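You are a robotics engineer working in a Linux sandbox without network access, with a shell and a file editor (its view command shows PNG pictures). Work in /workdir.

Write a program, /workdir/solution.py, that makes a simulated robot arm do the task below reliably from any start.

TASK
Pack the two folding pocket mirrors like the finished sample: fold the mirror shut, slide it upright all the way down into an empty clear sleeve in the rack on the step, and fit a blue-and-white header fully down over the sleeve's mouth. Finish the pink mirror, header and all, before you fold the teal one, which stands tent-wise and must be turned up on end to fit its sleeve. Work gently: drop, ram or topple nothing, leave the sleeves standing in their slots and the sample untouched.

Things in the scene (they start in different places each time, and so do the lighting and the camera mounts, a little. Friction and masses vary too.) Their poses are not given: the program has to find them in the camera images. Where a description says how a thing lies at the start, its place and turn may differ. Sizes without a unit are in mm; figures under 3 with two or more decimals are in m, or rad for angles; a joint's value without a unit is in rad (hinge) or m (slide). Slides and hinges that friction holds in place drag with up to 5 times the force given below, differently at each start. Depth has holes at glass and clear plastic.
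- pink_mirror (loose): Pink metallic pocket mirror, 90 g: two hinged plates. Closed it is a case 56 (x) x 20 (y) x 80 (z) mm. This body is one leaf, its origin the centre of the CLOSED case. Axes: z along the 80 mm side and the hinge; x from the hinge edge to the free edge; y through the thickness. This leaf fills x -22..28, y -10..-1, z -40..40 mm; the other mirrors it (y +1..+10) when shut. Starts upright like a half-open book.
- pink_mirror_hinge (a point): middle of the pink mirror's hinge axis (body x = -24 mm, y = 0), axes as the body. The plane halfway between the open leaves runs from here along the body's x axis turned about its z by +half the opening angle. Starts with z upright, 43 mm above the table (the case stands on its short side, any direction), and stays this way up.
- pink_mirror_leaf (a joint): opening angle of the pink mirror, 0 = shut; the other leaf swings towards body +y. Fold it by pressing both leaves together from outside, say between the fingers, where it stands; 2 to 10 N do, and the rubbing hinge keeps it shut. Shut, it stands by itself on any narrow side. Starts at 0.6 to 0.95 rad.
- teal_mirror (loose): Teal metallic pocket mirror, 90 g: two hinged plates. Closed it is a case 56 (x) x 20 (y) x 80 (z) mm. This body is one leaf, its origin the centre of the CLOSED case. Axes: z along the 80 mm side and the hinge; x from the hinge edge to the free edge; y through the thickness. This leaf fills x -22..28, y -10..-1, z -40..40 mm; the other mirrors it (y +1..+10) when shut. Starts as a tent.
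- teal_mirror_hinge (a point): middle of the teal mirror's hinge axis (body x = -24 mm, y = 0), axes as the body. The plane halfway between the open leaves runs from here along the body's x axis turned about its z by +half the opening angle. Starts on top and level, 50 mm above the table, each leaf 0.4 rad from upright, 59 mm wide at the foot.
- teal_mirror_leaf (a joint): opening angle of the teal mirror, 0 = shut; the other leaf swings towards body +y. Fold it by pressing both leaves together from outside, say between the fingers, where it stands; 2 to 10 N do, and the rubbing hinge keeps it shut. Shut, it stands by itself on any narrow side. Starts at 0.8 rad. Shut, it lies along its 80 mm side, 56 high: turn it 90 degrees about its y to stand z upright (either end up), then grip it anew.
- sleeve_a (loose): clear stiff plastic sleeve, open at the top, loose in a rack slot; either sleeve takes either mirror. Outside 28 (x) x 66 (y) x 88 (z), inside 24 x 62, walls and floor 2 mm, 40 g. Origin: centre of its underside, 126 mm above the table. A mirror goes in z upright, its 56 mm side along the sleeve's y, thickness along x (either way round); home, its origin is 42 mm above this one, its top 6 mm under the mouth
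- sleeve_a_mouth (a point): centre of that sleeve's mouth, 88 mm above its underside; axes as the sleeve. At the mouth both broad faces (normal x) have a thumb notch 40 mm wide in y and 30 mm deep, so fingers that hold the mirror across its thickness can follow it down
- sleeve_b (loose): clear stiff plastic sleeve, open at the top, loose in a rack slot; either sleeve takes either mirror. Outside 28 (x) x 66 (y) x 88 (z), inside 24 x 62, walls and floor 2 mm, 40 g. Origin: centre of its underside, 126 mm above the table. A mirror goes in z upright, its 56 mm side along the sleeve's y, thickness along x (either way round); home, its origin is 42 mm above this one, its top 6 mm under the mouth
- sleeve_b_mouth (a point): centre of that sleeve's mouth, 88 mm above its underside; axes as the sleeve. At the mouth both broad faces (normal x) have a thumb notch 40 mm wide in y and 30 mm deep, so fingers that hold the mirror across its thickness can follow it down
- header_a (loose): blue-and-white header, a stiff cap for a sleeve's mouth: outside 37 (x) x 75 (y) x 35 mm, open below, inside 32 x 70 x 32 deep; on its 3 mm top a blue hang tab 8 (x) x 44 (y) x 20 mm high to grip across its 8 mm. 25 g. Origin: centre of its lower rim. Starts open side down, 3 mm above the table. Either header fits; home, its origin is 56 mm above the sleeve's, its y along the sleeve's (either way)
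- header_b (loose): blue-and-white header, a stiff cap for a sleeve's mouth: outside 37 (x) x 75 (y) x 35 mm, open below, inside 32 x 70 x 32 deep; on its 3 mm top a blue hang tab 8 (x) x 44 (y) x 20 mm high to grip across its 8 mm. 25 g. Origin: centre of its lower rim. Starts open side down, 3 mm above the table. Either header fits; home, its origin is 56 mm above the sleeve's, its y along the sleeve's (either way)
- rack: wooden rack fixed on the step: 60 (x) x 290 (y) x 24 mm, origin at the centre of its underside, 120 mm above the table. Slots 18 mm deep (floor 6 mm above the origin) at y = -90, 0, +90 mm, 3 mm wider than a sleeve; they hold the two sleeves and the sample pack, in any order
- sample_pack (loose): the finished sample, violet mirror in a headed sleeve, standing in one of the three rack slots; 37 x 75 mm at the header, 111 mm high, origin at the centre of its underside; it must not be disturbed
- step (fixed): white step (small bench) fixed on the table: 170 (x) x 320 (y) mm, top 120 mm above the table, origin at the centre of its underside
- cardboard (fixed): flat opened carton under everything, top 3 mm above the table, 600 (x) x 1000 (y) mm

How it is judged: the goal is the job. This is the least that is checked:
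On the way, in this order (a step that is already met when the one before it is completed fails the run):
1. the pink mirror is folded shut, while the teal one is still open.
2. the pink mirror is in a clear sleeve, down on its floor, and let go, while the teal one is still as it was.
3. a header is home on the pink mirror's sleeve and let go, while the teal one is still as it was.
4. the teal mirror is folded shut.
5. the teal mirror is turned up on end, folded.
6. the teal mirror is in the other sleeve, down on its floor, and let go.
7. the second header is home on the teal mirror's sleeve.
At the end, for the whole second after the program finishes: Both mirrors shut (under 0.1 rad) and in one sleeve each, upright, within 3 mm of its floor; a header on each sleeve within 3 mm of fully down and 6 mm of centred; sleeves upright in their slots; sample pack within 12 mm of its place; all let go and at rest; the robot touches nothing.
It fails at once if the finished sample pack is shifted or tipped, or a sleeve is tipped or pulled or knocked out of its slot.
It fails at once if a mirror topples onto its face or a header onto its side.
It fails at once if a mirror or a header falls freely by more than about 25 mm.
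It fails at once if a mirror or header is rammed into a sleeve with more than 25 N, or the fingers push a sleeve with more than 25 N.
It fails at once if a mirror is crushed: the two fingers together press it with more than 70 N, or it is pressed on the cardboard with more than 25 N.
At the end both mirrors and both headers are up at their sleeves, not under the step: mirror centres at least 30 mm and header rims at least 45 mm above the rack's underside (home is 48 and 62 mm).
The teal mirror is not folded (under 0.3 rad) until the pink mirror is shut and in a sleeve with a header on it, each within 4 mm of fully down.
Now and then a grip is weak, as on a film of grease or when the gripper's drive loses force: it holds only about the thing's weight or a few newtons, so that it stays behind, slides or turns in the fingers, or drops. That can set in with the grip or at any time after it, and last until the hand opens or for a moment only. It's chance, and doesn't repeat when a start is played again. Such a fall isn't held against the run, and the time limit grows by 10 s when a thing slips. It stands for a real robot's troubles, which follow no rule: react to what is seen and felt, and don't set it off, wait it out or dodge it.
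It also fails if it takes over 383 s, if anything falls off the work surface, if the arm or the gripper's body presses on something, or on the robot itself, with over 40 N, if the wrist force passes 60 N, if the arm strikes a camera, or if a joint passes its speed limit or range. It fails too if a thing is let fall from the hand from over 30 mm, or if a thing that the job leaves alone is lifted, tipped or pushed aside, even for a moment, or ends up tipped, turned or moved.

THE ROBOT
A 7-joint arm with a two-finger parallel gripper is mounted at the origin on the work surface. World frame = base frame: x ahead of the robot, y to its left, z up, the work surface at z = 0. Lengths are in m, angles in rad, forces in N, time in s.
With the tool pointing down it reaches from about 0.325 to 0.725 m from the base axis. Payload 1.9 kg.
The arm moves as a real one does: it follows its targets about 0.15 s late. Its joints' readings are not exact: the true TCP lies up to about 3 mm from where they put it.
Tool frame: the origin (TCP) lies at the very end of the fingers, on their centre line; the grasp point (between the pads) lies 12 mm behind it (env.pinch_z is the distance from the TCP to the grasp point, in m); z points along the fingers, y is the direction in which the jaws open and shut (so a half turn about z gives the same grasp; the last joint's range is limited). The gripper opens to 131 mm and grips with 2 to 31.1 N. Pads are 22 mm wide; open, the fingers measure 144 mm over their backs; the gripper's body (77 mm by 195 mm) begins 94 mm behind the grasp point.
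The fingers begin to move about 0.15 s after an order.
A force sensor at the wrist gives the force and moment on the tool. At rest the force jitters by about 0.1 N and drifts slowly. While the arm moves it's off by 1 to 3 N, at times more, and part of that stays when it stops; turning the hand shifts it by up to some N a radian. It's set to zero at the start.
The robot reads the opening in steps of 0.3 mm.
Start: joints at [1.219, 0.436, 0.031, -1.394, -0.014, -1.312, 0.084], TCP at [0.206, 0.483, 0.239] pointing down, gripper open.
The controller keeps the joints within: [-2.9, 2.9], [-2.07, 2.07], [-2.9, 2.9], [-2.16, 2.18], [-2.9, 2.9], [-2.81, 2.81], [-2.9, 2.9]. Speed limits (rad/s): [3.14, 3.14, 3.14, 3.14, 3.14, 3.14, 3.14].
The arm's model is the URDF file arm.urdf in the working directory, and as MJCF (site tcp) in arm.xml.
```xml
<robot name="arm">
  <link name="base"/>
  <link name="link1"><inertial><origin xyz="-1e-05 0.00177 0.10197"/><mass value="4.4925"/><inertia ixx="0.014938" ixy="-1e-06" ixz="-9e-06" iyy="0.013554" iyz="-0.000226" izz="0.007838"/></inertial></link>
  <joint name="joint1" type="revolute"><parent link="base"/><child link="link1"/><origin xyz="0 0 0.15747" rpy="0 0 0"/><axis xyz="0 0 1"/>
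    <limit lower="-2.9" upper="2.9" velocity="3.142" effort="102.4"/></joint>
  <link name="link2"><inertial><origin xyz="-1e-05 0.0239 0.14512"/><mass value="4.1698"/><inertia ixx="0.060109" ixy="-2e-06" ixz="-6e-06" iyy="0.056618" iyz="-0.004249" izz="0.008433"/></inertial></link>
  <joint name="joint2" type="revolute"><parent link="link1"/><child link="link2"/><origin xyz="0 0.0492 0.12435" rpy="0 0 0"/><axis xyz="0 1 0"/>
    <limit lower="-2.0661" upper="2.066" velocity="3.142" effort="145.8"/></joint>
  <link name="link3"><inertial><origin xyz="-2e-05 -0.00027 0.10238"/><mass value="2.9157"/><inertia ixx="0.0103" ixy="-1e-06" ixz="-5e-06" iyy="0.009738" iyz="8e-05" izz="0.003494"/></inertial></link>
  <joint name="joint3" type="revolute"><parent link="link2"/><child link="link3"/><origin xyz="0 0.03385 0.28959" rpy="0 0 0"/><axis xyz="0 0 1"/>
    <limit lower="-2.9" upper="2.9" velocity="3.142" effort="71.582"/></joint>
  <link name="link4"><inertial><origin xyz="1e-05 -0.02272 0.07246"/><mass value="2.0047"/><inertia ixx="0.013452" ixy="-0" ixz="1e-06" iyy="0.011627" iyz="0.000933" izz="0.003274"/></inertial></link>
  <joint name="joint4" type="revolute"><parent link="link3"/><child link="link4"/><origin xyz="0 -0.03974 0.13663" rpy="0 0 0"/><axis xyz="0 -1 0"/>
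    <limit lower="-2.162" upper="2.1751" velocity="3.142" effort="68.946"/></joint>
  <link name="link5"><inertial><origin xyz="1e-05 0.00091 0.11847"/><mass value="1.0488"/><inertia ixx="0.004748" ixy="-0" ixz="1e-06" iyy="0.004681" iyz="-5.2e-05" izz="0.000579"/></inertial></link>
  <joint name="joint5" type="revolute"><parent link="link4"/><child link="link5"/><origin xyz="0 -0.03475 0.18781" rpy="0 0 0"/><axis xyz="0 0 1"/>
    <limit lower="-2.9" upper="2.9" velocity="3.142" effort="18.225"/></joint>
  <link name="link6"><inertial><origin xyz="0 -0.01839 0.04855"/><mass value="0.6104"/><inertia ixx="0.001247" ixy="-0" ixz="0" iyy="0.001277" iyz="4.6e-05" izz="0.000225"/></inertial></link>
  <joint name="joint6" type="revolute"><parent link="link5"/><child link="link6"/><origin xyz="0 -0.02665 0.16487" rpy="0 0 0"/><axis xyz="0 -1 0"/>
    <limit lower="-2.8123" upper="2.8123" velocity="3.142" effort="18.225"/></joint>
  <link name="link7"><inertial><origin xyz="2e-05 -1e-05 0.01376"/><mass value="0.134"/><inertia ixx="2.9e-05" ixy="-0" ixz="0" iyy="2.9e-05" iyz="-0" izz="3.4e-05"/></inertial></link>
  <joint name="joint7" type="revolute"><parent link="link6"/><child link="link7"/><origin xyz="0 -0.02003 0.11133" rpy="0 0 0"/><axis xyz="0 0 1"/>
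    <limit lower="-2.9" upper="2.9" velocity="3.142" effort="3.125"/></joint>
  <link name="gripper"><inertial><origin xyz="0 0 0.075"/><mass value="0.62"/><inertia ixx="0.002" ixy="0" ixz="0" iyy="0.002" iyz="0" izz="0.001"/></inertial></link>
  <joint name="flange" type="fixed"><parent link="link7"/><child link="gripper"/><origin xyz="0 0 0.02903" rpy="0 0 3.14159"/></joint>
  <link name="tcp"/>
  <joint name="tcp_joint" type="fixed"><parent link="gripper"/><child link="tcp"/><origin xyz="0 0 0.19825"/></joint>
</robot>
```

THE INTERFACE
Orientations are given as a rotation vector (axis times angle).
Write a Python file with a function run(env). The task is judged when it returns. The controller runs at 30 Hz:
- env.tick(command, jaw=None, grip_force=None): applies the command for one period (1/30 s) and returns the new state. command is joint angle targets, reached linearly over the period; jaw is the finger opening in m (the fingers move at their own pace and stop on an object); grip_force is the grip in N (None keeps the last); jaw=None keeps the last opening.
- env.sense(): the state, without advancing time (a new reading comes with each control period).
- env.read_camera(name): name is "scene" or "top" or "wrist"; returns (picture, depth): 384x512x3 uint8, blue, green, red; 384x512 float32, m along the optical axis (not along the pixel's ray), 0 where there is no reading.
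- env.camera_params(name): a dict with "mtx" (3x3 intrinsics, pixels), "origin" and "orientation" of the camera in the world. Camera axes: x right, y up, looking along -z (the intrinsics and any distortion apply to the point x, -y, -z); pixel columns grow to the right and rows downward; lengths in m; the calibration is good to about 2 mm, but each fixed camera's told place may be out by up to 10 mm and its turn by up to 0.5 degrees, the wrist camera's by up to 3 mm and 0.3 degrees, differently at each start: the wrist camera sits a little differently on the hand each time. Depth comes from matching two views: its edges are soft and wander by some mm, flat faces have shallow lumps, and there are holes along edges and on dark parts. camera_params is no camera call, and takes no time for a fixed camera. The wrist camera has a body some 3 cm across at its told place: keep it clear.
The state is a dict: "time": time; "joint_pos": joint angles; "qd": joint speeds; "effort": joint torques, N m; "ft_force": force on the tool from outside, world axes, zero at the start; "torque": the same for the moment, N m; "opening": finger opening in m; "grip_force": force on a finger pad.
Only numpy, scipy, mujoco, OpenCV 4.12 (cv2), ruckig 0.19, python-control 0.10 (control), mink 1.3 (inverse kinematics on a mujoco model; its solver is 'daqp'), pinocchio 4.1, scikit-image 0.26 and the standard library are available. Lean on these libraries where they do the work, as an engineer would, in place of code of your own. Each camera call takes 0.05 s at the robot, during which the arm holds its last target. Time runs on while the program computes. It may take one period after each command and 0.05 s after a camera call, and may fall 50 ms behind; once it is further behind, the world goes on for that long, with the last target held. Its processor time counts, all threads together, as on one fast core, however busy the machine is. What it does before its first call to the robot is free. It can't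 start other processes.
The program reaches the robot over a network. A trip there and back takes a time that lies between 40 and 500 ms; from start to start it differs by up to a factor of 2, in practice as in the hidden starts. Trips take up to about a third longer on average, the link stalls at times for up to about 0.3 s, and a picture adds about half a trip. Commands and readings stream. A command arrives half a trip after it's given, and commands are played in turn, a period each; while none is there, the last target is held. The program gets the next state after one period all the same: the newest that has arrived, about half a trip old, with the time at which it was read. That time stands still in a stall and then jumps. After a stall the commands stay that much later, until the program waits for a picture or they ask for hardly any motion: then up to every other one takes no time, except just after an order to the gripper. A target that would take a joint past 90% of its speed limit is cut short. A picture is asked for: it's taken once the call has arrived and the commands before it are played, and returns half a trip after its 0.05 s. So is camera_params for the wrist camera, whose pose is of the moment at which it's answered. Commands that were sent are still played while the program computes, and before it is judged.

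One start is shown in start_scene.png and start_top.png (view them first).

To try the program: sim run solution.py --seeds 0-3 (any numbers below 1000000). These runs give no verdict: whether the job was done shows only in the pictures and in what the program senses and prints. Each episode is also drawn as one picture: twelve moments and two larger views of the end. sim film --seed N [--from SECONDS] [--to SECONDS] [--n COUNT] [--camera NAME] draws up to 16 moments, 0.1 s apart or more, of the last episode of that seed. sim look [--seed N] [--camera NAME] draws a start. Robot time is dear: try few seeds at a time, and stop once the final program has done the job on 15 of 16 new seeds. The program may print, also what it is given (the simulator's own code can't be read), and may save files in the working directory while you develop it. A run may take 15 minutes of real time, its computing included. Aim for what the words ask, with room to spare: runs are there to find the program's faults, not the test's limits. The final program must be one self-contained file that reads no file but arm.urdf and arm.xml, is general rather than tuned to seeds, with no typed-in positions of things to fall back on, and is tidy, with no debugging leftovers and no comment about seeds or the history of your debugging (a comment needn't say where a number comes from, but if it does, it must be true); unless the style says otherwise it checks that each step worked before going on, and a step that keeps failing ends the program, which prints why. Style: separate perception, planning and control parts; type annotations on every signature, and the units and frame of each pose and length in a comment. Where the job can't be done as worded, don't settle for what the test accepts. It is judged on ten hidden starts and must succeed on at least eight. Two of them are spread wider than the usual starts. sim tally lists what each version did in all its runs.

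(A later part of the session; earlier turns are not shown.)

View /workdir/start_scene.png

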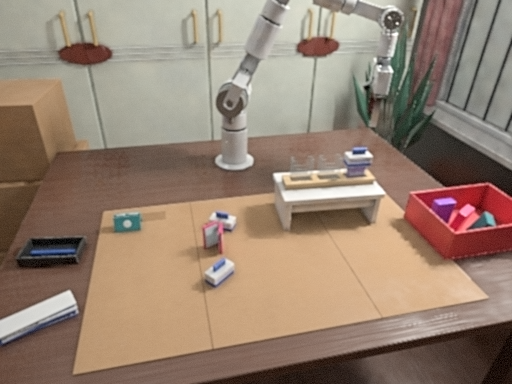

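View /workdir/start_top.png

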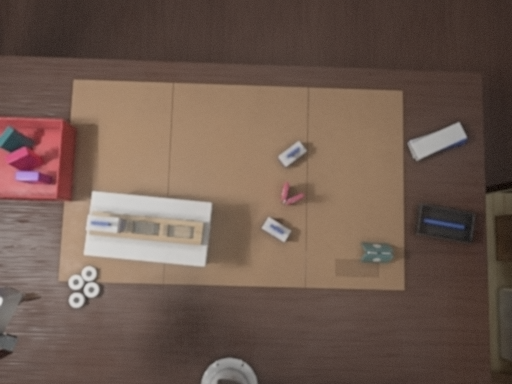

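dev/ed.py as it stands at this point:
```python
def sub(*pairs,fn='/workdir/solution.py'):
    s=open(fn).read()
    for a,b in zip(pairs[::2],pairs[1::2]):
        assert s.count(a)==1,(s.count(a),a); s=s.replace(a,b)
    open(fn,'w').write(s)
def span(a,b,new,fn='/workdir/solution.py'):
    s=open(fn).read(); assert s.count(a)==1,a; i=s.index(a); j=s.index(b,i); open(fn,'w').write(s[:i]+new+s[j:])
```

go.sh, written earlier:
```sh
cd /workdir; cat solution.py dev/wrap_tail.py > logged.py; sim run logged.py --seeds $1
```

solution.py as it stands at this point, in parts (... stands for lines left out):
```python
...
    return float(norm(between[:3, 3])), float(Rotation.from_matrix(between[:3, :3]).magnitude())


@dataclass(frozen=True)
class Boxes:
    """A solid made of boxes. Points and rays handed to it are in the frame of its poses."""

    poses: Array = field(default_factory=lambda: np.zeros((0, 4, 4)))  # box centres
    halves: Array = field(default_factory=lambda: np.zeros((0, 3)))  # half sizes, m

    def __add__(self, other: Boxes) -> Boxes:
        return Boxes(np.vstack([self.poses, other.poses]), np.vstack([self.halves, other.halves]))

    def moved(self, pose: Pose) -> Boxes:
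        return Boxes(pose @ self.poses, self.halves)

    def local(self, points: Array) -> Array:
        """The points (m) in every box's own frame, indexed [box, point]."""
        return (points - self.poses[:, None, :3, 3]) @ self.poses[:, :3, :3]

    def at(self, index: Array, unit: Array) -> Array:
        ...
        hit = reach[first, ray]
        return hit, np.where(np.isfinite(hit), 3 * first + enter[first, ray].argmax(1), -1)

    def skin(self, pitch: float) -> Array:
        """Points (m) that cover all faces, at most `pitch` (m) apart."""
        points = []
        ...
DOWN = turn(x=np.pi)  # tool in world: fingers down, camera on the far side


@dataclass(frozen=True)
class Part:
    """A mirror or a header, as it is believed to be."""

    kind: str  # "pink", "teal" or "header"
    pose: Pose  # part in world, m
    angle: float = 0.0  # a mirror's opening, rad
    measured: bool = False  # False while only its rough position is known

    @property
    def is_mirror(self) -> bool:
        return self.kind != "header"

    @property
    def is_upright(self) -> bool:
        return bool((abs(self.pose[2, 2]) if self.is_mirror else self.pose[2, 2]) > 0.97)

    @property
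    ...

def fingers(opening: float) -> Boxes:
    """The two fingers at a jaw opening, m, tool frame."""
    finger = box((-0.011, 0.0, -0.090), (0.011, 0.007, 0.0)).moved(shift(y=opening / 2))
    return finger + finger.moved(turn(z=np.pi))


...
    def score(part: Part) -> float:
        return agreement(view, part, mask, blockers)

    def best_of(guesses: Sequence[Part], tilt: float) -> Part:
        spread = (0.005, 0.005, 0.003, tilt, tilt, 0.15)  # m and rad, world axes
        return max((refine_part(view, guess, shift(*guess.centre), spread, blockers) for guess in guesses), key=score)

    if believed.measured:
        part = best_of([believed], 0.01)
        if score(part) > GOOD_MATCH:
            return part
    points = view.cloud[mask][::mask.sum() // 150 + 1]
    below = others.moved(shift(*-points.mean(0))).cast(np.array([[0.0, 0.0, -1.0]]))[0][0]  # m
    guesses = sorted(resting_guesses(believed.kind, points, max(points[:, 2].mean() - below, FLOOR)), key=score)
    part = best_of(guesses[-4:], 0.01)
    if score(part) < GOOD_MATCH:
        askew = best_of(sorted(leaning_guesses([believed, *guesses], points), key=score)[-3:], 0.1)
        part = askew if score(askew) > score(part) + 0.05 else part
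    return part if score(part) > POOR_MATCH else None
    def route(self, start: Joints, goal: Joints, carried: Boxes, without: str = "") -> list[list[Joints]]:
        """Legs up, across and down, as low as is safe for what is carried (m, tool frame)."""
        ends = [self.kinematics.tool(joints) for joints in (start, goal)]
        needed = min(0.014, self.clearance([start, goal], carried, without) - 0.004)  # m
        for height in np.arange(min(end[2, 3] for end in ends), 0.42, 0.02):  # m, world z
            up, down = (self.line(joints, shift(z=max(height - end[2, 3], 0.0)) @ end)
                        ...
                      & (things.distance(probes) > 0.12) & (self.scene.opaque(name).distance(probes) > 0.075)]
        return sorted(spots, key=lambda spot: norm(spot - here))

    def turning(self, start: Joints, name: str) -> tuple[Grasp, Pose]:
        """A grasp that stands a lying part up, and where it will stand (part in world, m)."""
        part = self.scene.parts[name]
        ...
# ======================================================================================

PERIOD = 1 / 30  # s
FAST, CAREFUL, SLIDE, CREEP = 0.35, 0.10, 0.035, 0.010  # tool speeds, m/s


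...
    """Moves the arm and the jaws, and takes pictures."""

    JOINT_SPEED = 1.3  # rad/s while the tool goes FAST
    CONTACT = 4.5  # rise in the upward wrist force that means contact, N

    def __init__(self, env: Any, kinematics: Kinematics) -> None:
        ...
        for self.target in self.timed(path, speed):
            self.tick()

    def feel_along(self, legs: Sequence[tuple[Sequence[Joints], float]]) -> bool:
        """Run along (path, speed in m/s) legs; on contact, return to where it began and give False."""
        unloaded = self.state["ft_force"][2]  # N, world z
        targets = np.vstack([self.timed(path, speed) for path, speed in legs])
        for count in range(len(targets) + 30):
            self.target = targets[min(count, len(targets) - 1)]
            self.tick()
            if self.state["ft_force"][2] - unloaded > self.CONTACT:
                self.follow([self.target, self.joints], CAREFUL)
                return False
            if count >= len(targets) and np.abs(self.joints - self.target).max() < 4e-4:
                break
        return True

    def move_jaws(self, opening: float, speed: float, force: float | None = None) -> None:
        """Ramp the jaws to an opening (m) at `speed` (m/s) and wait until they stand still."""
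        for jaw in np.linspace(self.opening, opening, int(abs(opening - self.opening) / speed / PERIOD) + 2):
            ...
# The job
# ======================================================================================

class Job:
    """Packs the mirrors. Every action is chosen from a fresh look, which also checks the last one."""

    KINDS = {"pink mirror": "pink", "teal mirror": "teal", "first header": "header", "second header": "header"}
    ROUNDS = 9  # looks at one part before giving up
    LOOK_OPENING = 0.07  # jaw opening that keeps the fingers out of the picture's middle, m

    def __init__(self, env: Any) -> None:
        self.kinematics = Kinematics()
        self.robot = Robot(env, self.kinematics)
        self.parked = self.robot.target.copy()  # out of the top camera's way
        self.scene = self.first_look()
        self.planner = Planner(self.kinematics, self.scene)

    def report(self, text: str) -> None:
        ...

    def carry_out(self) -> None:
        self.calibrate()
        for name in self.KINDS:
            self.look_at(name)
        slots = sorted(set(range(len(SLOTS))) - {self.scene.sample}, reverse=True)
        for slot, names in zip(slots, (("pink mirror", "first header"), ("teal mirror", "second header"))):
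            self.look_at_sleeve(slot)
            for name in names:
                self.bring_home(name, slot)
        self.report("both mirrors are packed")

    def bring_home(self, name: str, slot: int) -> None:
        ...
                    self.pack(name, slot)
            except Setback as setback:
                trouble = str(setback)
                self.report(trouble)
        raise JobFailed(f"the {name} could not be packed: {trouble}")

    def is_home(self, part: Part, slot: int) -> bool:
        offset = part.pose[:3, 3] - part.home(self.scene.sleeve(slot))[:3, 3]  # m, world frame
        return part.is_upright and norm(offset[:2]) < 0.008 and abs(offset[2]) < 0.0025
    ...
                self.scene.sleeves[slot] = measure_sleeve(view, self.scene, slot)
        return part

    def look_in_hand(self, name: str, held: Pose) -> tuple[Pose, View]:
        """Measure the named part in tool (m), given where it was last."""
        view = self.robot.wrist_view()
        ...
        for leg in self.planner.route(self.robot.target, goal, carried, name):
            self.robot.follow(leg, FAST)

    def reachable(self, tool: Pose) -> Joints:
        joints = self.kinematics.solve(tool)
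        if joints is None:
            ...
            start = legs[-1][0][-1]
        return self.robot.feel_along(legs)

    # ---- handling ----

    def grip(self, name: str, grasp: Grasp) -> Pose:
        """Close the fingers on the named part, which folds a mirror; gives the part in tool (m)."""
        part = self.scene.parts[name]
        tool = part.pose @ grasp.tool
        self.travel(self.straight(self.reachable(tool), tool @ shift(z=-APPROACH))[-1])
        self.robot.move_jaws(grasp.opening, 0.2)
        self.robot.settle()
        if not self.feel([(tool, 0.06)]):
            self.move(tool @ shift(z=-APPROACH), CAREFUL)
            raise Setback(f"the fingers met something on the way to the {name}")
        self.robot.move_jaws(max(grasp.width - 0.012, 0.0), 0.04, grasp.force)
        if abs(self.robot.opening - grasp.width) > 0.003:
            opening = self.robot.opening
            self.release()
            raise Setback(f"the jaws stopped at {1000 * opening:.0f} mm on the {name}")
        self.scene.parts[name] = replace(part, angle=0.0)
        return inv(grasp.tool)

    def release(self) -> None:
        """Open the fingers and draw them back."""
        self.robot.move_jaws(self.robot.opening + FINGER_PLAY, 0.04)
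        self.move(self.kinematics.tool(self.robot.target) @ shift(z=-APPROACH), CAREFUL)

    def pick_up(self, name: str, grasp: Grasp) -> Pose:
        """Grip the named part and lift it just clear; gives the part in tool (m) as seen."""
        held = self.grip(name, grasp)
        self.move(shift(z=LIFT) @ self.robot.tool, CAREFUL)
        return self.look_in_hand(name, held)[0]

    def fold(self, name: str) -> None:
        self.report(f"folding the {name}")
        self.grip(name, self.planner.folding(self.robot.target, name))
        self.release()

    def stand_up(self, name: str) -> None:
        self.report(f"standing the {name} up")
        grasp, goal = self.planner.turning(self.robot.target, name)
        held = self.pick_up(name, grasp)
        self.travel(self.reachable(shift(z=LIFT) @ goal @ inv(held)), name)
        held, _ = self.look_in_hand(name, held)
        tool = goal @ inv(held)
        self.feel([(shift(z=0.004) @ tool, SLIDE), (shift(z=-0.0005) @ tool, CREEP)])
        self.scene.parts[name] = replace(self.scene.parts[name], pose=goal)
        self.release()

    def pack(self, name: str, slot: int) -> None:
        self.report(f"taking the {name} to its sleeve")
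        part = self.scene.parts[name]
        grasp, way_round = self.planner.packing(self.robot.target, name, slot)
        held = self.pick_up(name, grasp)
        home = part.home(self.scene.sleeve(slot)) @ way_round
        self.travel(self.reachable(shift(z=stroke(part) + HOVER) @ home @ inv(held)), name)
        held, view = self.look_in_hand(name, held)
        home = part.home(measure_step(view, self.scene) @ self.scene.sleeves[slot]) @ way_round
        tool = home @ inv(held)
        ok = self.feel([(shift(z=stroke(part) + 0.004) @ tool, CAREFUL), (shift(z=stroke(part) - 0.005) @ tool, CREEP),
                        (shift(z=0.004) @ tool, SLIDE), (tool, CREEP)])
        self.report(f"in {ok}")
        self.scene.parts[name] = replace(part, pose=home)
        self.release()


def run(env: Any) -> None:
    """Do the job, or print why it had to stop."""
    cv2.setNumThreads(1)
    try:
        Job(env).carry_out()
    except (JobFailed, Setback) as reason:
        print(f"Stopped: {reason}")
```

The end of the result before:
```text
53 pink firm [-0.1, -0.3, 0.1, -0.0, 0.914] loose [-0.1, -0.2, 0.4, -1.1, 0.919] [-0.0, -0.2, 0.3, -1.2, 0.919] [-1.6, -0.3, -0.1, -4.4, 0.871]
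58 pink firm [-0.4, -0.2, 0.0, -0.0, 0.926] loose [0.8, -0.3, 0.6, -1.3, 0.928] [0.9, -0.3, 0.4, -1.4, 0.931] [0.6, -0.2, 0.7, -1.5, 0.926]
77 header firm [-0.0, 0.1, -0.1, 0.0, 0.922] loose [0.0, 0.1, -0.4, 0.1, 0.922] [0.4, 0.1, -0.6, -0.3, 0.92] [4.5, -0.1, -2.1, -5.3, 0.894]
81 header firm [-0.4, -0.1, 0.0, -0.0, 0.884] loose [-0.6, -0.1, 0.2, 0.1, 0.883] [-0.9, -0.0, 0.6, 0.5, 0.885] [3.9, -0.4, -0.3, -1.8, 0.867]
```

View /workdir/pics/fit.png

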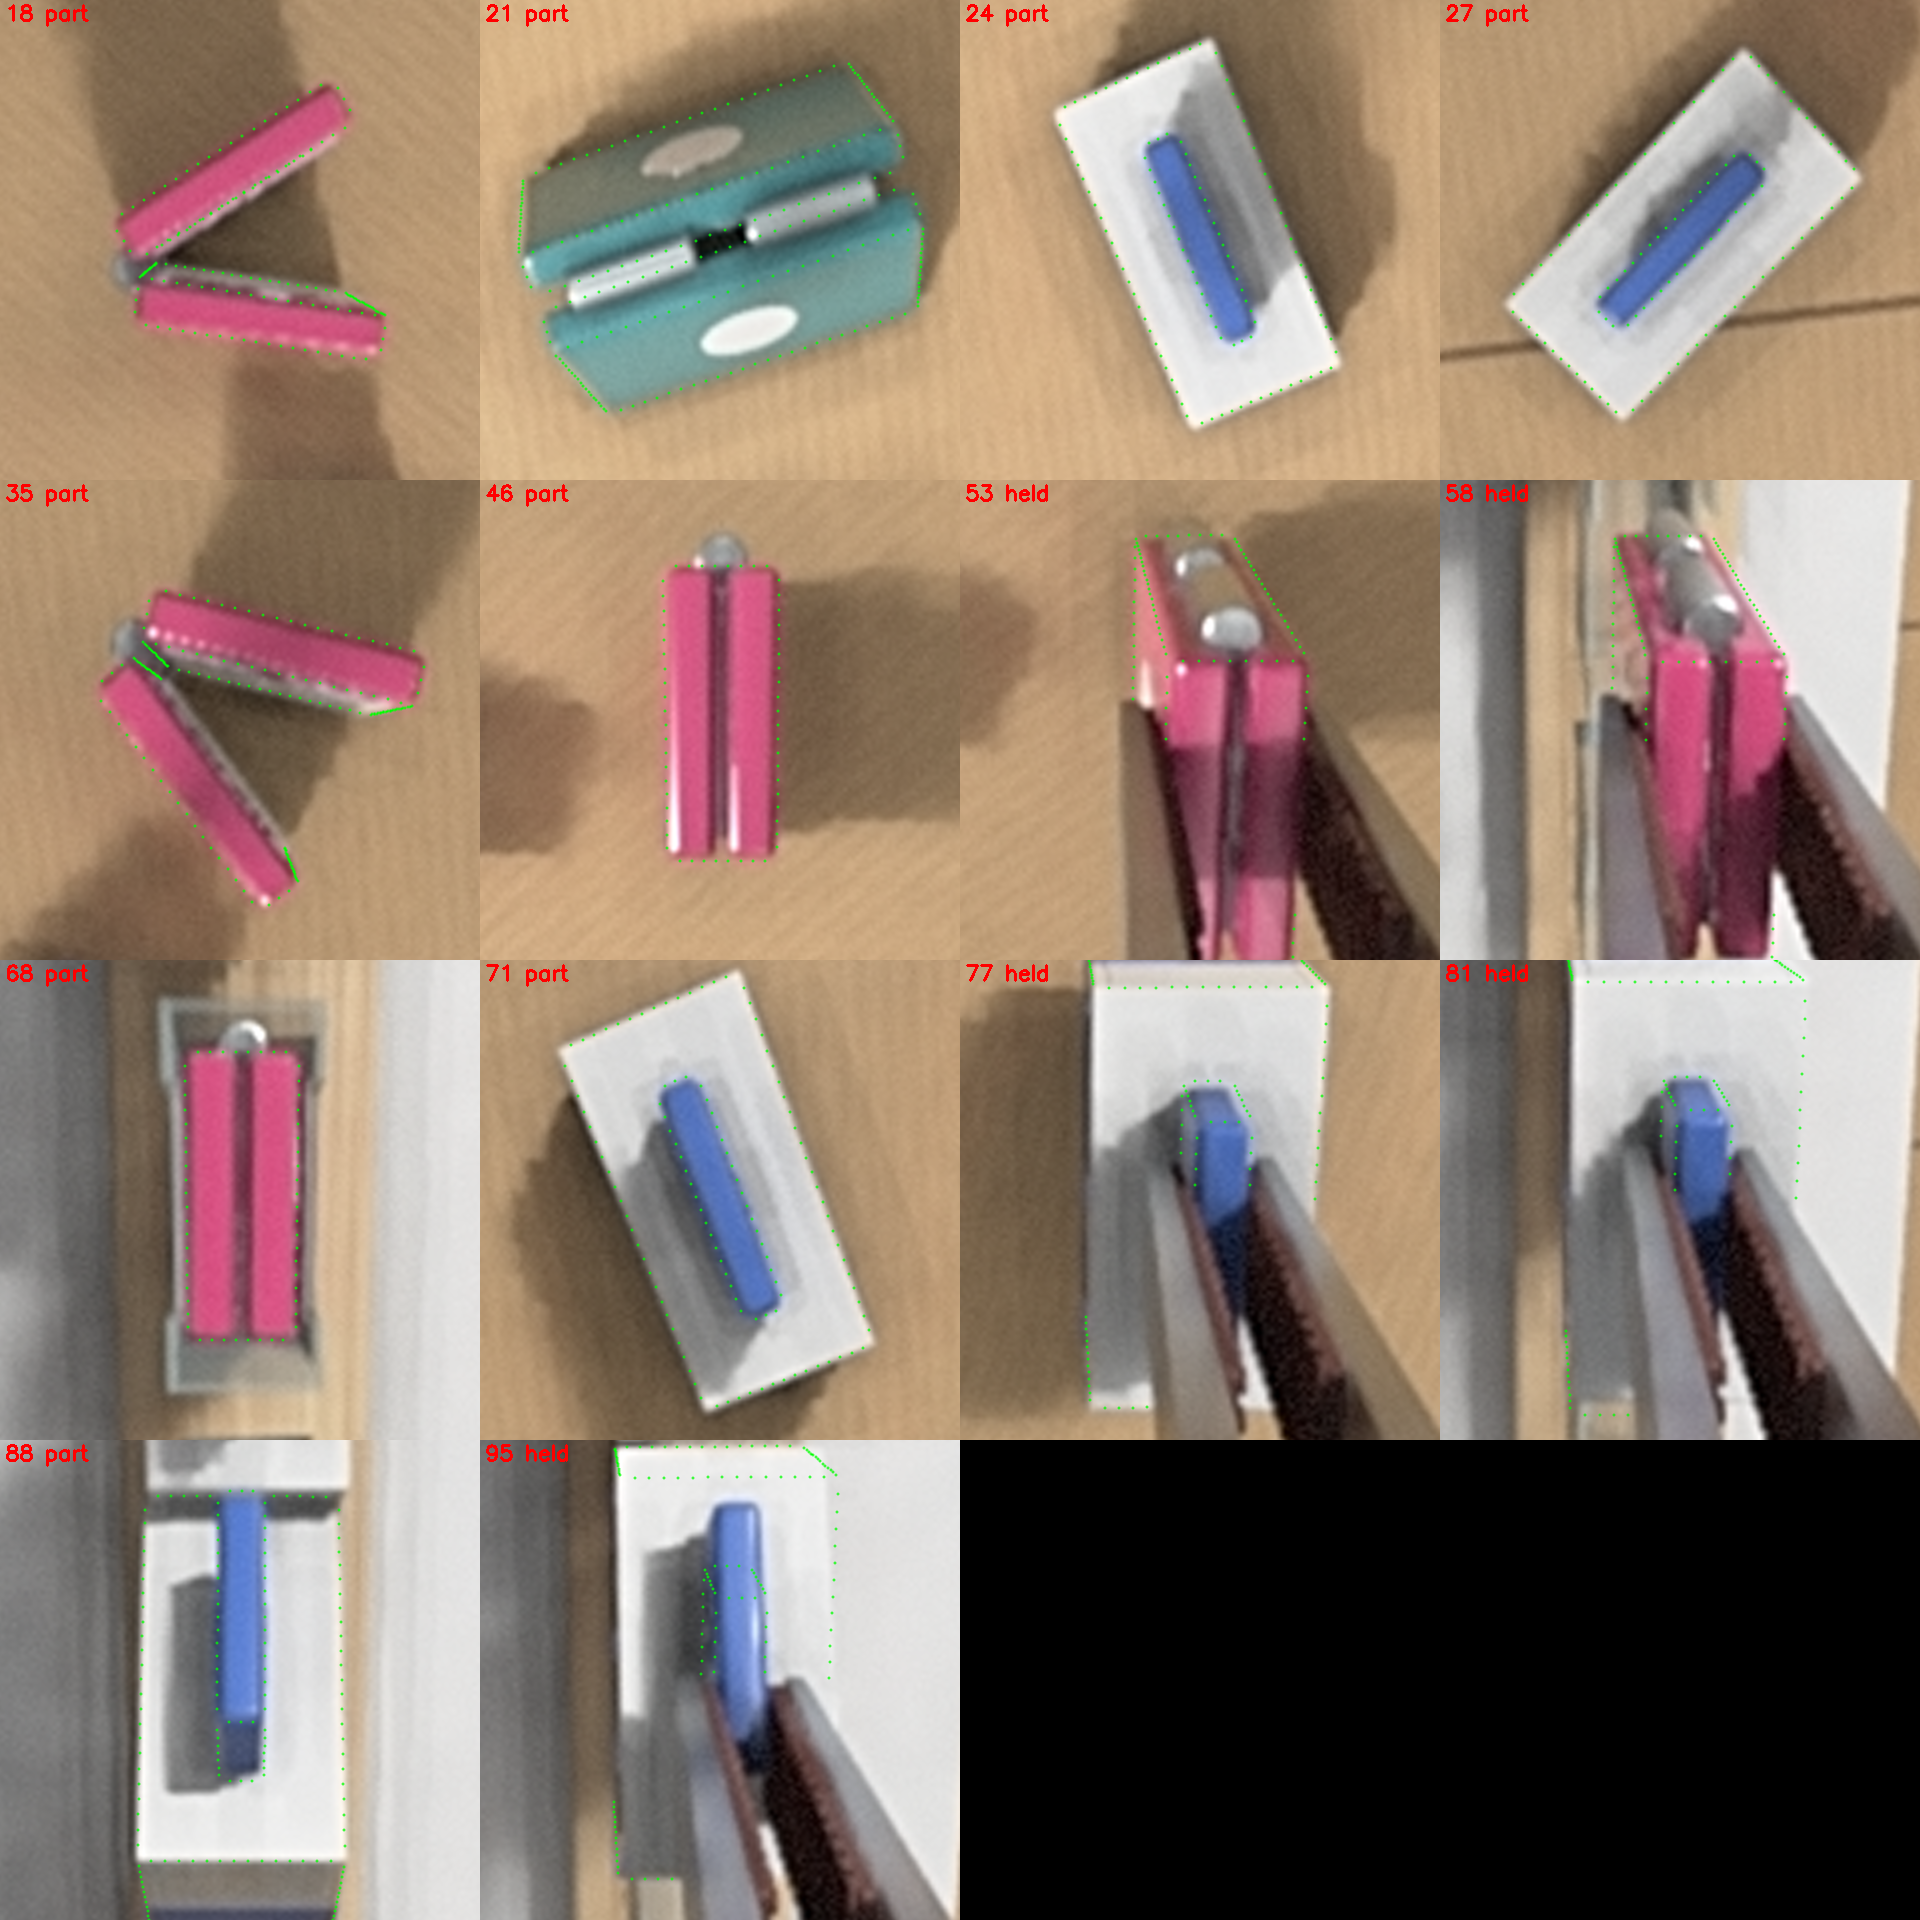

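```bash
cd /workdir/dev; python3 - <<'E'
from ed import *
sub('''    finger = box((-0.011, 0.0, -0.090), (0.011, 0.007, 0.0)).moved(shift(y=opening / 2))
''','''    finger = (box((-0.011, 0.0, -0.050), (0.011, 0.007, 0.0))
              + box((-0.011, 0.002, -0.090), (0.011, 0.009, -0.050))).moved(shift(y=opening / 2))
''',
'''        return bool((abs(self.pose[2, 2]) if self.is_mirror else self.pose[2, 2]) > 0.97)''',
'''        """Whether it is near enough upright to be taken by its top."""
        return bool((abs(self.pose[2, 2]) if self.is_mirror else self.pose[2, 2]) > 0.8)''',
'''    def skin(self''','''    def level_under(self, point: Array) -> float:
        """Height (m) of the first surface straight below a point, -inf if there is none."""
        return float(point[2] - self.moved(shift(*-point)).cast(np.array([[0.0, 0.0, -1.0]]))[0][0])

    def skin(self''',
'''    below = others.moved(shift(*-points.mean(0))).cast(np.array([[0.0, 0.0, -1.0]]))[0][0]  # m
    guesses = sorted(resting_guesses(believed.kind, points, max(points[:, 2].mean() - below, FLOOR)), key=score)
    part = best_of(guesses[-4:], 0.01)
''','''    level = max(others.level_under(points.mean(0)), FLOOR)  # m, world z
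    guesses = sorted(resting_guesses(believed.kind, points, level), key=score)
    part = best_of(guesses[-4:], 0.0006, 0.003)
''','''    def best_of(guesses: Sequence[Part], tilt: float) -> Part:
        spread = (0.005, 0.005, 0.003, tilt''','''    def best_of(guesses: Sequence[Part], rise: float, tilt: float) -> Part:
        spread = (0.005, 0.005, rise, tilt''',
'''        part = best_of([believed], 0.01)
        if score(part) > GOOD_MATCH:''','''        part = best_of([believed], 0.004, 0.01)
        if score(part) > GOOD_MATCH:''','    if believed.measured:\n','    if believed.measured and believed.lowest() > STEP_TOP:\n',
'key=score)[-3:], 0.1)','key=score)[-3:], 0.004, 0.1)',
'needed = min(0.014, self.clearance([start, goal], carried, without) - 0.004)  # m','needed = np.clip(self.clearance([start, goal], carried, without) - 0.004, 0.008, 0.014)  # m',
'0.35, 0.10, 0.035, 0.010','0.35, 0.10, 0.025, 0.010','CONTACT = 4.5','CONTACT = 5.5')
span('    def feel_along','    def move_jaws','''    def feel_along(self, legs: Sequence[tuple[Sequence[Joints], float]]) -> bool:
        """Run along (path, speed in m/s) legs; stop and give False on contact or if the jaws snap shut."""
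        unloaded, opening = self.state["ft_force"][2], self.opening  # N along world z, m
        targets = np.vstack([self.timed(path, speed) for path, speed in legs])
        for count in range(len(targets) + 30):
            self.target = targets[min(count, len(targets) - 1)]
            self.tick()
            if self.state["ft_force"][2] - unloaded > self.CONTACT or self.opening < opening - 0.004:
                self.follow([self.target, self.joints], CAREFUL)  # the target ran ahead: take the load off
                return False
            if count >= len(targets) and np.abs(self.joints - self.target).max() < 4e-4:
                break
        return True

''')
sub('''        self.scene = self.first_look()
''','''        self.hold: Hold | None = None
        self.scene = self.first_look()
''','''class Job:
''','''@dataclass
class Hold:
    """The part that is in the hand."""

    name: str
    grasp: Grasp
    pose: Pose  # part in tool as last seen, m

    @property
    def has_slipped(self) -> bool:
        distance, angle = separation(self.pose, inv(self.grasp.tool))
        return distance > 0.004 or angle > 0.06


class Job:
''',
'''        for name in self.KINDS:
            self.look_at(name)
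        slots = sorted(set(range(len(SLOTS))) - {self.scene.sample}, reverse=True)
''','''        slots = sorted(set(range(len(SLOTS))) - {self.scene.sample}, reverse=True)
        for slot in slots:
            self.look_at_sleeve(slot)
        for name in ("second header", "teal mirror", "first header"):  # the hand has to work between them
            self.look_at(name)
''','''            self.look_at_sleeve(slot)
            for name in names''','''            for name in names''',
'''                self.report(trouble)
''','''                self.report(trouble)
                if self.hold is not None:
                    self.let_down(self.hold)
''','''    LOOK_OPENING = 0.07  # jaw opening that keeps the fingers out of the picture's middle, m
''','''    AIMS = (0.0, 0.0015, -0.0015)  # offsets for successive tries at a sleeve's mouth, m, sleeve x
''')
span('    def look_in_hand','    def reachable','''    def look_in_hand(self, hold: Hold) -> View:
        """Measure how the part sits in the fingers; gives the picture that shows it."""
        view = self.robot.wrist_view()
        tool = self.robot.tool
        believed = replace(self.scene.parts[hold.name], pose=tool @ hold.pose)
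        others = self.scene.obstacles(hold.name)
        gripped = self.robot.opening > hold.grasp.width - 0.004
        part = measure_held(view, tool, believed, others) if gripped else None
        if part is None:
            level = max(others.level_under(believed.centre), FLOOR)  # m, world z
            self.release(Part(believed.kind, shift(*believed.centre[:2], level + 0.02)))
            raise Setback(f"the {hold.name} has slipped out of the fingers")
        self.scene.parts[hold.name], hold.pose = part, inv(tool) @ part.pose
        return view

    # ---- moving ----

    def travel(self, goal: Joints) -> None:
        """Go to `goal`, keeping the hand and what it holds clear of the scene."""
        carried, name = hand_solid(self.robot.opening), ""
        if self.hold is not None:
            name = self.hold.name
            carried += replace(self.scene.parts[name], pose=self.hold.pose).solid()
        for leg in self.planner.route(self.robot.target, goal, carried, name):
            self.robot.follow(leg, FAST)

''')
span('    # ---- handling','def run(','''    # ---- handling ----

    def grip(self, name: str, grasp: Grasp) -> Hold:
        """Close the fingers on the named part, which folds it if it is an open mirror."""
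        part = self.scene.parts[name]
        tool = part.pose @ grasp.tool  # tool in world, m
        self.travel(self.straight(self.reachable(tool), tool @ shift(z=-APPROACH))[-1])
        self.robot.move_jaws(grasp.opening, 0.2)
        self.robot.settle()
        if not self.feel([(tool @ shift(z=-0.012), 0.05), (tool, SLIDE)]):
            self.move(tool @ shift(z=-APPROACH), CAREFUL)
            raise Setback(f"the fingers met something on the way to the {name}")
        self.robot.move_jaws(max(grasp.width - 0.012, 0.0), 0.04, grasp.force)
        opening = self.robot.opening
        if abs(opening - grasp.width) > 0.003:
            self.release()
            raise Setback(f"the jaws stopped at {1000 * opening:.0f} mm on the {name}")
        self.scene.parts[name] = replace(part, angle=0.0)
        self.hold = Hold(name, grasp, inv(grasp.tool))
        return self.hold

    def release(self, outcome: Part | None = None) -> None:
        """Open the fingers and draw them back; `outcome` is how the part they held is left."""
        if self.hold is not None and outcome is not None:
            self.scene.parts[self.hold.name] = outcome
        width = self.robot.opening if self.hold is None else self.hold.grasp.width  # m
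        self.hold = None
        self.robot.move_jaws(width + FINGER_PLAY, 0.04)
        self.move(self.kinematics.tool(self.robot.target) @ shift(z=-APPROACH), CAREFUL)

    def pick_up(self, name: str, grasp: Grasp) -> Hold:
        """Grip the named part, lift it just clear and check that it came along."""
        folds = self.scene.parts[name].angle > 0
        hold = self.grip(name, grasp)
        if folds:  # a mirror shifts in the fingers as it shuts
            self.look_in_hand(hold)
            hold.grasp = replace(grasp, tool=inv(hold.pose))
        self.move(shift(z=LIFT) @ self.robot.tool, CAREFUL)
        self.look_in_hand(hold)
        if hold.has_slipped or self.robot.state["grip_force"] < grasp.force / 2:
            raise Setback(f"the grip on the {name} is weak")
        return hold

    def lower(self, hold: Hold, goal: Pose) -> None:
        """Lower the held part until it stands at `goal` (part in world, m), and let go."""
        tool = goal @ inv(hold.pose)  # tool in world, m
        self.feel([(shift(z=0.003) @ tool, SLIDE), (shift(z=-0.0005) @ tool, CREEP)])
        self.release(replace(self.scene.parts[hold.name], pose=goal))

    def let_down(self, hold: Hold) -> None:
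        """Set the held part down as it hangs, on whatever is below it."""
        part = replace(self.scene.parts[hold.name], pose=self.kinematics.tool(self.robot.target) @ hold.pose)
        level = self.scene.obstacles(hold.name).level_under(part.centre)  # m, world z
        self.lower(hold, part.resting_on(min(max(level, FLOOR), part.lowest())).pose)

    def put_down(self, hold: Hold, goal: Pose) -> None:
        """Carry the held part to `goal` (part in world, m) and leave it standing there."""
        self.travel(self.reachable(shift(z=LIFT) @ goal @ inv(hold.pose)))
        self.look_in_hand(hold)
        self.lower(hold, goal)

    def fold(self, name: str) -> None:
        self.report(f"folding the {name}")
        self.grip(name, self.planner.folding(self.robot.target, name))
        self.release()

    def stand_up(self, name: str) -> None:
        self.report(f"standing the {name} up")
        grasp, goal = self.planner.turning(self.robot.target, name)
        self.put_down(self.pick_up(name, grasp), goal)

    def pack(self, name: str, slot: int) -> None:
        """Slide a mirror into its sleeve or a header over it; if it will not go, stand it aside."""
        self.report(f"taking the {name} to its sleeve")
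        part = self.scene.parts[name]
        grasp, way_round = self.planner.packing(self.robot.target, name, slot)
        hold = self.pick_up(name, grasp)
        home = part.home(self.scene.sleeve(slot)) @ way_round  # part in world, m
        depth = stroke(part)  # m
        self.travel(self.reachable(shift(z=depth + HOVER) @ home @ inv(hold.pose)))
        view = self.look_in_hand(hold)
        for aim in self.AIMS:
            home = part.home(measure_step(view, self.scene) @ self.scene.sleeves[slot] @ shift(x=aim)) @ way_round
            tool = home @ inv(hold.pose)  # tool in world, m
            stages = ((depth + 0.004, CAREFUL), (depth - 0.010, CREEP), (0.003, SLIDE), (0.0, CREEP))  # m, m/s
            if self.feel([(shift(z=height) @ tool, speed) for height, speed in stages]):
                self.release(replace(part, pose=home))
                return
            self.report(f"the {name} stopped short at its sleeve")
            self.move(shift(z=depth + HOVER) @ tool, 2 * SLIDE)
            view = self.look_in_hand(hold)
            if hold.has_slipped:
                break
        self.put_down(hold, self.planner.aside(name, home))
        self.look_at_sleeve(slot)
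        raise Setback(f"the {name} caught on its sleeve")


''')
sub('''    def turning(self''','''    def aside(self, name: str, upright: Pose) -> Pose:
        """Where to stand the named part on the cardboard, turned like `upright`; both part in world, m."""
        for spot in self.free_spots(name):
            pose = shift(*spot - upright[:2, 3]) @ upright
            return replace(self.scene.parts[name], pose=pose).resting_on(FLOOR).pose
        raise Setback(f"there is no room to put the {name} down")

    def turning(self''')
E
cd ..; bash dev/go.sh 5 | head -2; cat $(ls -t data/*.txt | head -1)
```

```text
seed 5: ran (163.4 s, 8.19 s of it while the program computed)
  peaks (forces smoothed over 0.04 s; joint_speed as a share of its limit): {'wrist_N': 5.37, 'joint_speed': 0.41}
   0.7 survey (0.22s) 
   0.8 spot_part (0.06s) pink mirror [472.3, -328.7, 60.9]
   0.8 spot_part (0.06s) teal mirror [499.1, -42.3, 39.9]
   0.9 spot_part (0.09s) first header [635.4, -62.5, 33.5]
   0.9 spot_part (0.09s) second header [538.2, -231.7, 31.6]
   14.6 calibrate (0.45s) [600.1, 282.0, 0.0, 0.0, 0.0, -4.9] mount [-1.3, 2.7, -3.9, -0.0, -0.1, 0.1] off [-0.2 -0.3 -1.3 -0.6 -2.  -0.6  0.4] views 5 sample 2
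   17.1 measure_step (0.04s) [0.0, -0.2, -0.3, 0.0, 0.0, -0.0]
   17.1 measure_sleeve (0.07s) [0.1, -1.3, 0.0, 0.0, 0.0, -0.0]
   19.1 measure_step (0.05s) [0.0, -0.5, -0.0, 0.0, 0.0, 0.0]
   19.1 measure_sleeve (0.07s) [0.2, -0.7, 0.0, 0.0, 0.0, -0.2]
   22.6 measure_part (0.50s) second header [540.5, -229.9, 3.0, -0.0, -0.0, 128.6] a=0.00 sc 0.96 n24
   25.3 measure_part (0.99s) teal mirror [501.9, -45.8, 26.4, 134.3, 90.0, 146.1] a=0.78 sc 0.95 n24
   28.1 measure_part (0.57s) first header [635.8, -60.9, 3.0, 0.0, -0.0, 16.9] a=0.00 sc 0.96 n24
   31.2 measure_part (0.71s) pink mirror [471.5, -319.6, 42.9, 0.0, 0.0, 139.6] a=0.71 sc 0.93 n24
[ 31.2 s] folding the pink mirror
   44.4 measure_part (0.71s) pink mirror [477.0, -324.0, 42.8, 0.0, -0.0, 139.2] a=0.00 sc 0.96 n24
[ 44.4 s] taking the pink mirror to its sleeve
   51.5 measure_held (0.11s) d [-0.1, -0.2, 0.1, -0.0, -0.0, -0.0] sc 0.89 n2 open 19.7 F 10.0
   56.7 measure_held (0.13s) d [-0.5, 0.0, 0.0, 0.0, -0.0, 0.0] sc 0.91 n2 open 19.7 F 10.0
   56.8 measure_step (0.04s) [-0.1, 0.1, 0.1, -0.0, 0.0, -0.0]
   66.5 measure_part (0.09s) pink mirror [600.5, 281.5, 167.7, -0.0, -0.0, -95.2] a=0.00 sc 0.93 n2
   66.6 measure_step (0.04s) [0.1, -0.1, 0.0, -0.0, -0.0, 0.0]
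   66.6 measure_sleeve (0.06s) [-0.1, -0.5, 0.0, 0.0, 0.0, 0.0]
[ 66.5 s] the pink mirror is home
   69.6 measure_part (0.61s) first header [636.4, -60.0, 3.1, -0.0, -0.0, 16.8] a=0.00 sc 0.96 n24
[ 69.6 s] taking the first header to its sleeve
   76.8 measure_held (0.13s) d [0.1, 0.1, -0.2, -0.0, 0.0, 0.0] sc 0.91 n2 open 7.9 F 9.0
   81.3 measure_held (0.10s) d [0.0, -0.1, -0.0, 0.0, -0.0, -0.0] sc 0.92 n2 open 7.9 F 9.0
   81.3 measure_step (0.03s) [-0.1, 0.1, 0.1, -0.0, 0.0, -0.0]
   89.0 measure_part (0.13s) first header [599.8, 281.7, 182.7, 0.0, 0.0, -5.1] a=0.00 sc 0.94 n2
[ 89.0 s] the first header is home
   92.6 measure_part (1.01s) teal mirror [502.7, -45.0, 26.1, -109.7, 90.0, -98.3] a=0.79 sc 0.94 n24
[ 92.6 s] standing the teal mirror up
   104.4 measure_held (0.14s) d [-2.9, -0.1, -2.5, -0.0, -0.2, -0.0] sc 0.93 n4 open 19.7 F 18.0
   105.8 measure_held (0.15s) d [-1.2, -0.1, -0.2, -0.0, 0.0, 0.0] sc 0.93 n2 open 19.7 F 18.0
   110.7 measure_held (0.09s) d [0.2, 0.0, 0.0, -0.0, -0.0, 0.0] sc 0.92 n2 open 19.7 F 18.0
   117.6 measure_part (0.63s) teal mirror [502.4, -44.4, 42.9, 0.0, 0.0, 119.8] a=0.00 sc 0.94 n24
[117.6 s] taking the teal mirror to its sleeve
   124.8 measure_held (0.12s) d [-0.4, -0.0, 0.1, -0.0, -0.0, 0.0] sc 0.91 n2 open 19.7 F 10.0
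   128.9 measure_held (0.14s) d [-0.5, -0.2, 0.0, -0.0, -0.0, -0.0] sc 0.93 n2 open 19.7 F 10.0
   128.9 measure_step (0.03s) [0.0, -0.1, 0.0, -0.0, 0.0, 0.0]
   138.8 measure_part (0.10s) teal mirror [592.7, 192.7, 167.5, 0.0, 0.0, 82.4] a=0.00 sc 0.92 n2
   138.9 measure_step (0.04s) [0.2, 0.1, 0.0, 0.0, 0.0, 0.0]
   138.9 measure_sleeve (0.07s) [-0.1, -0.5, 0.0, 0.0, 0.0, 0.0]
[138.8 s] the teal mirror is home
   142.2 measure_part (0.56s) second header [541.8, -229.3, 3.1, 0.0, 0.0, -51.5] a=0.00 sc 0.96 n24
[142.2 s] taking the second header to its sleeve
   149.3 measure_held (0.14s) d [-0.3, -0.1, -0.1, -0.0, 0.0, -0.0] sc 0.92 n2 open 7.9 F 9.0
   153.7 measure_held (0.17s) d [-0.0, 0.0, -0.0, -0.0, -0.0, -0.0] sc 0.93 n2 open 7.9 F 9.0
   153.8 measure_step (0.04s) [0.0, -0.1, 0.0, -0.0, 0.0, 0.0]
   161.8 measure_part (0.13s) second header [592.5, 191.9, 182.4, 0.0, 0.0, -5.1] a=0.00 sc 0.95 n2
[161.8 s] the second header is home
[161.8 s] both mirrors are packed
```

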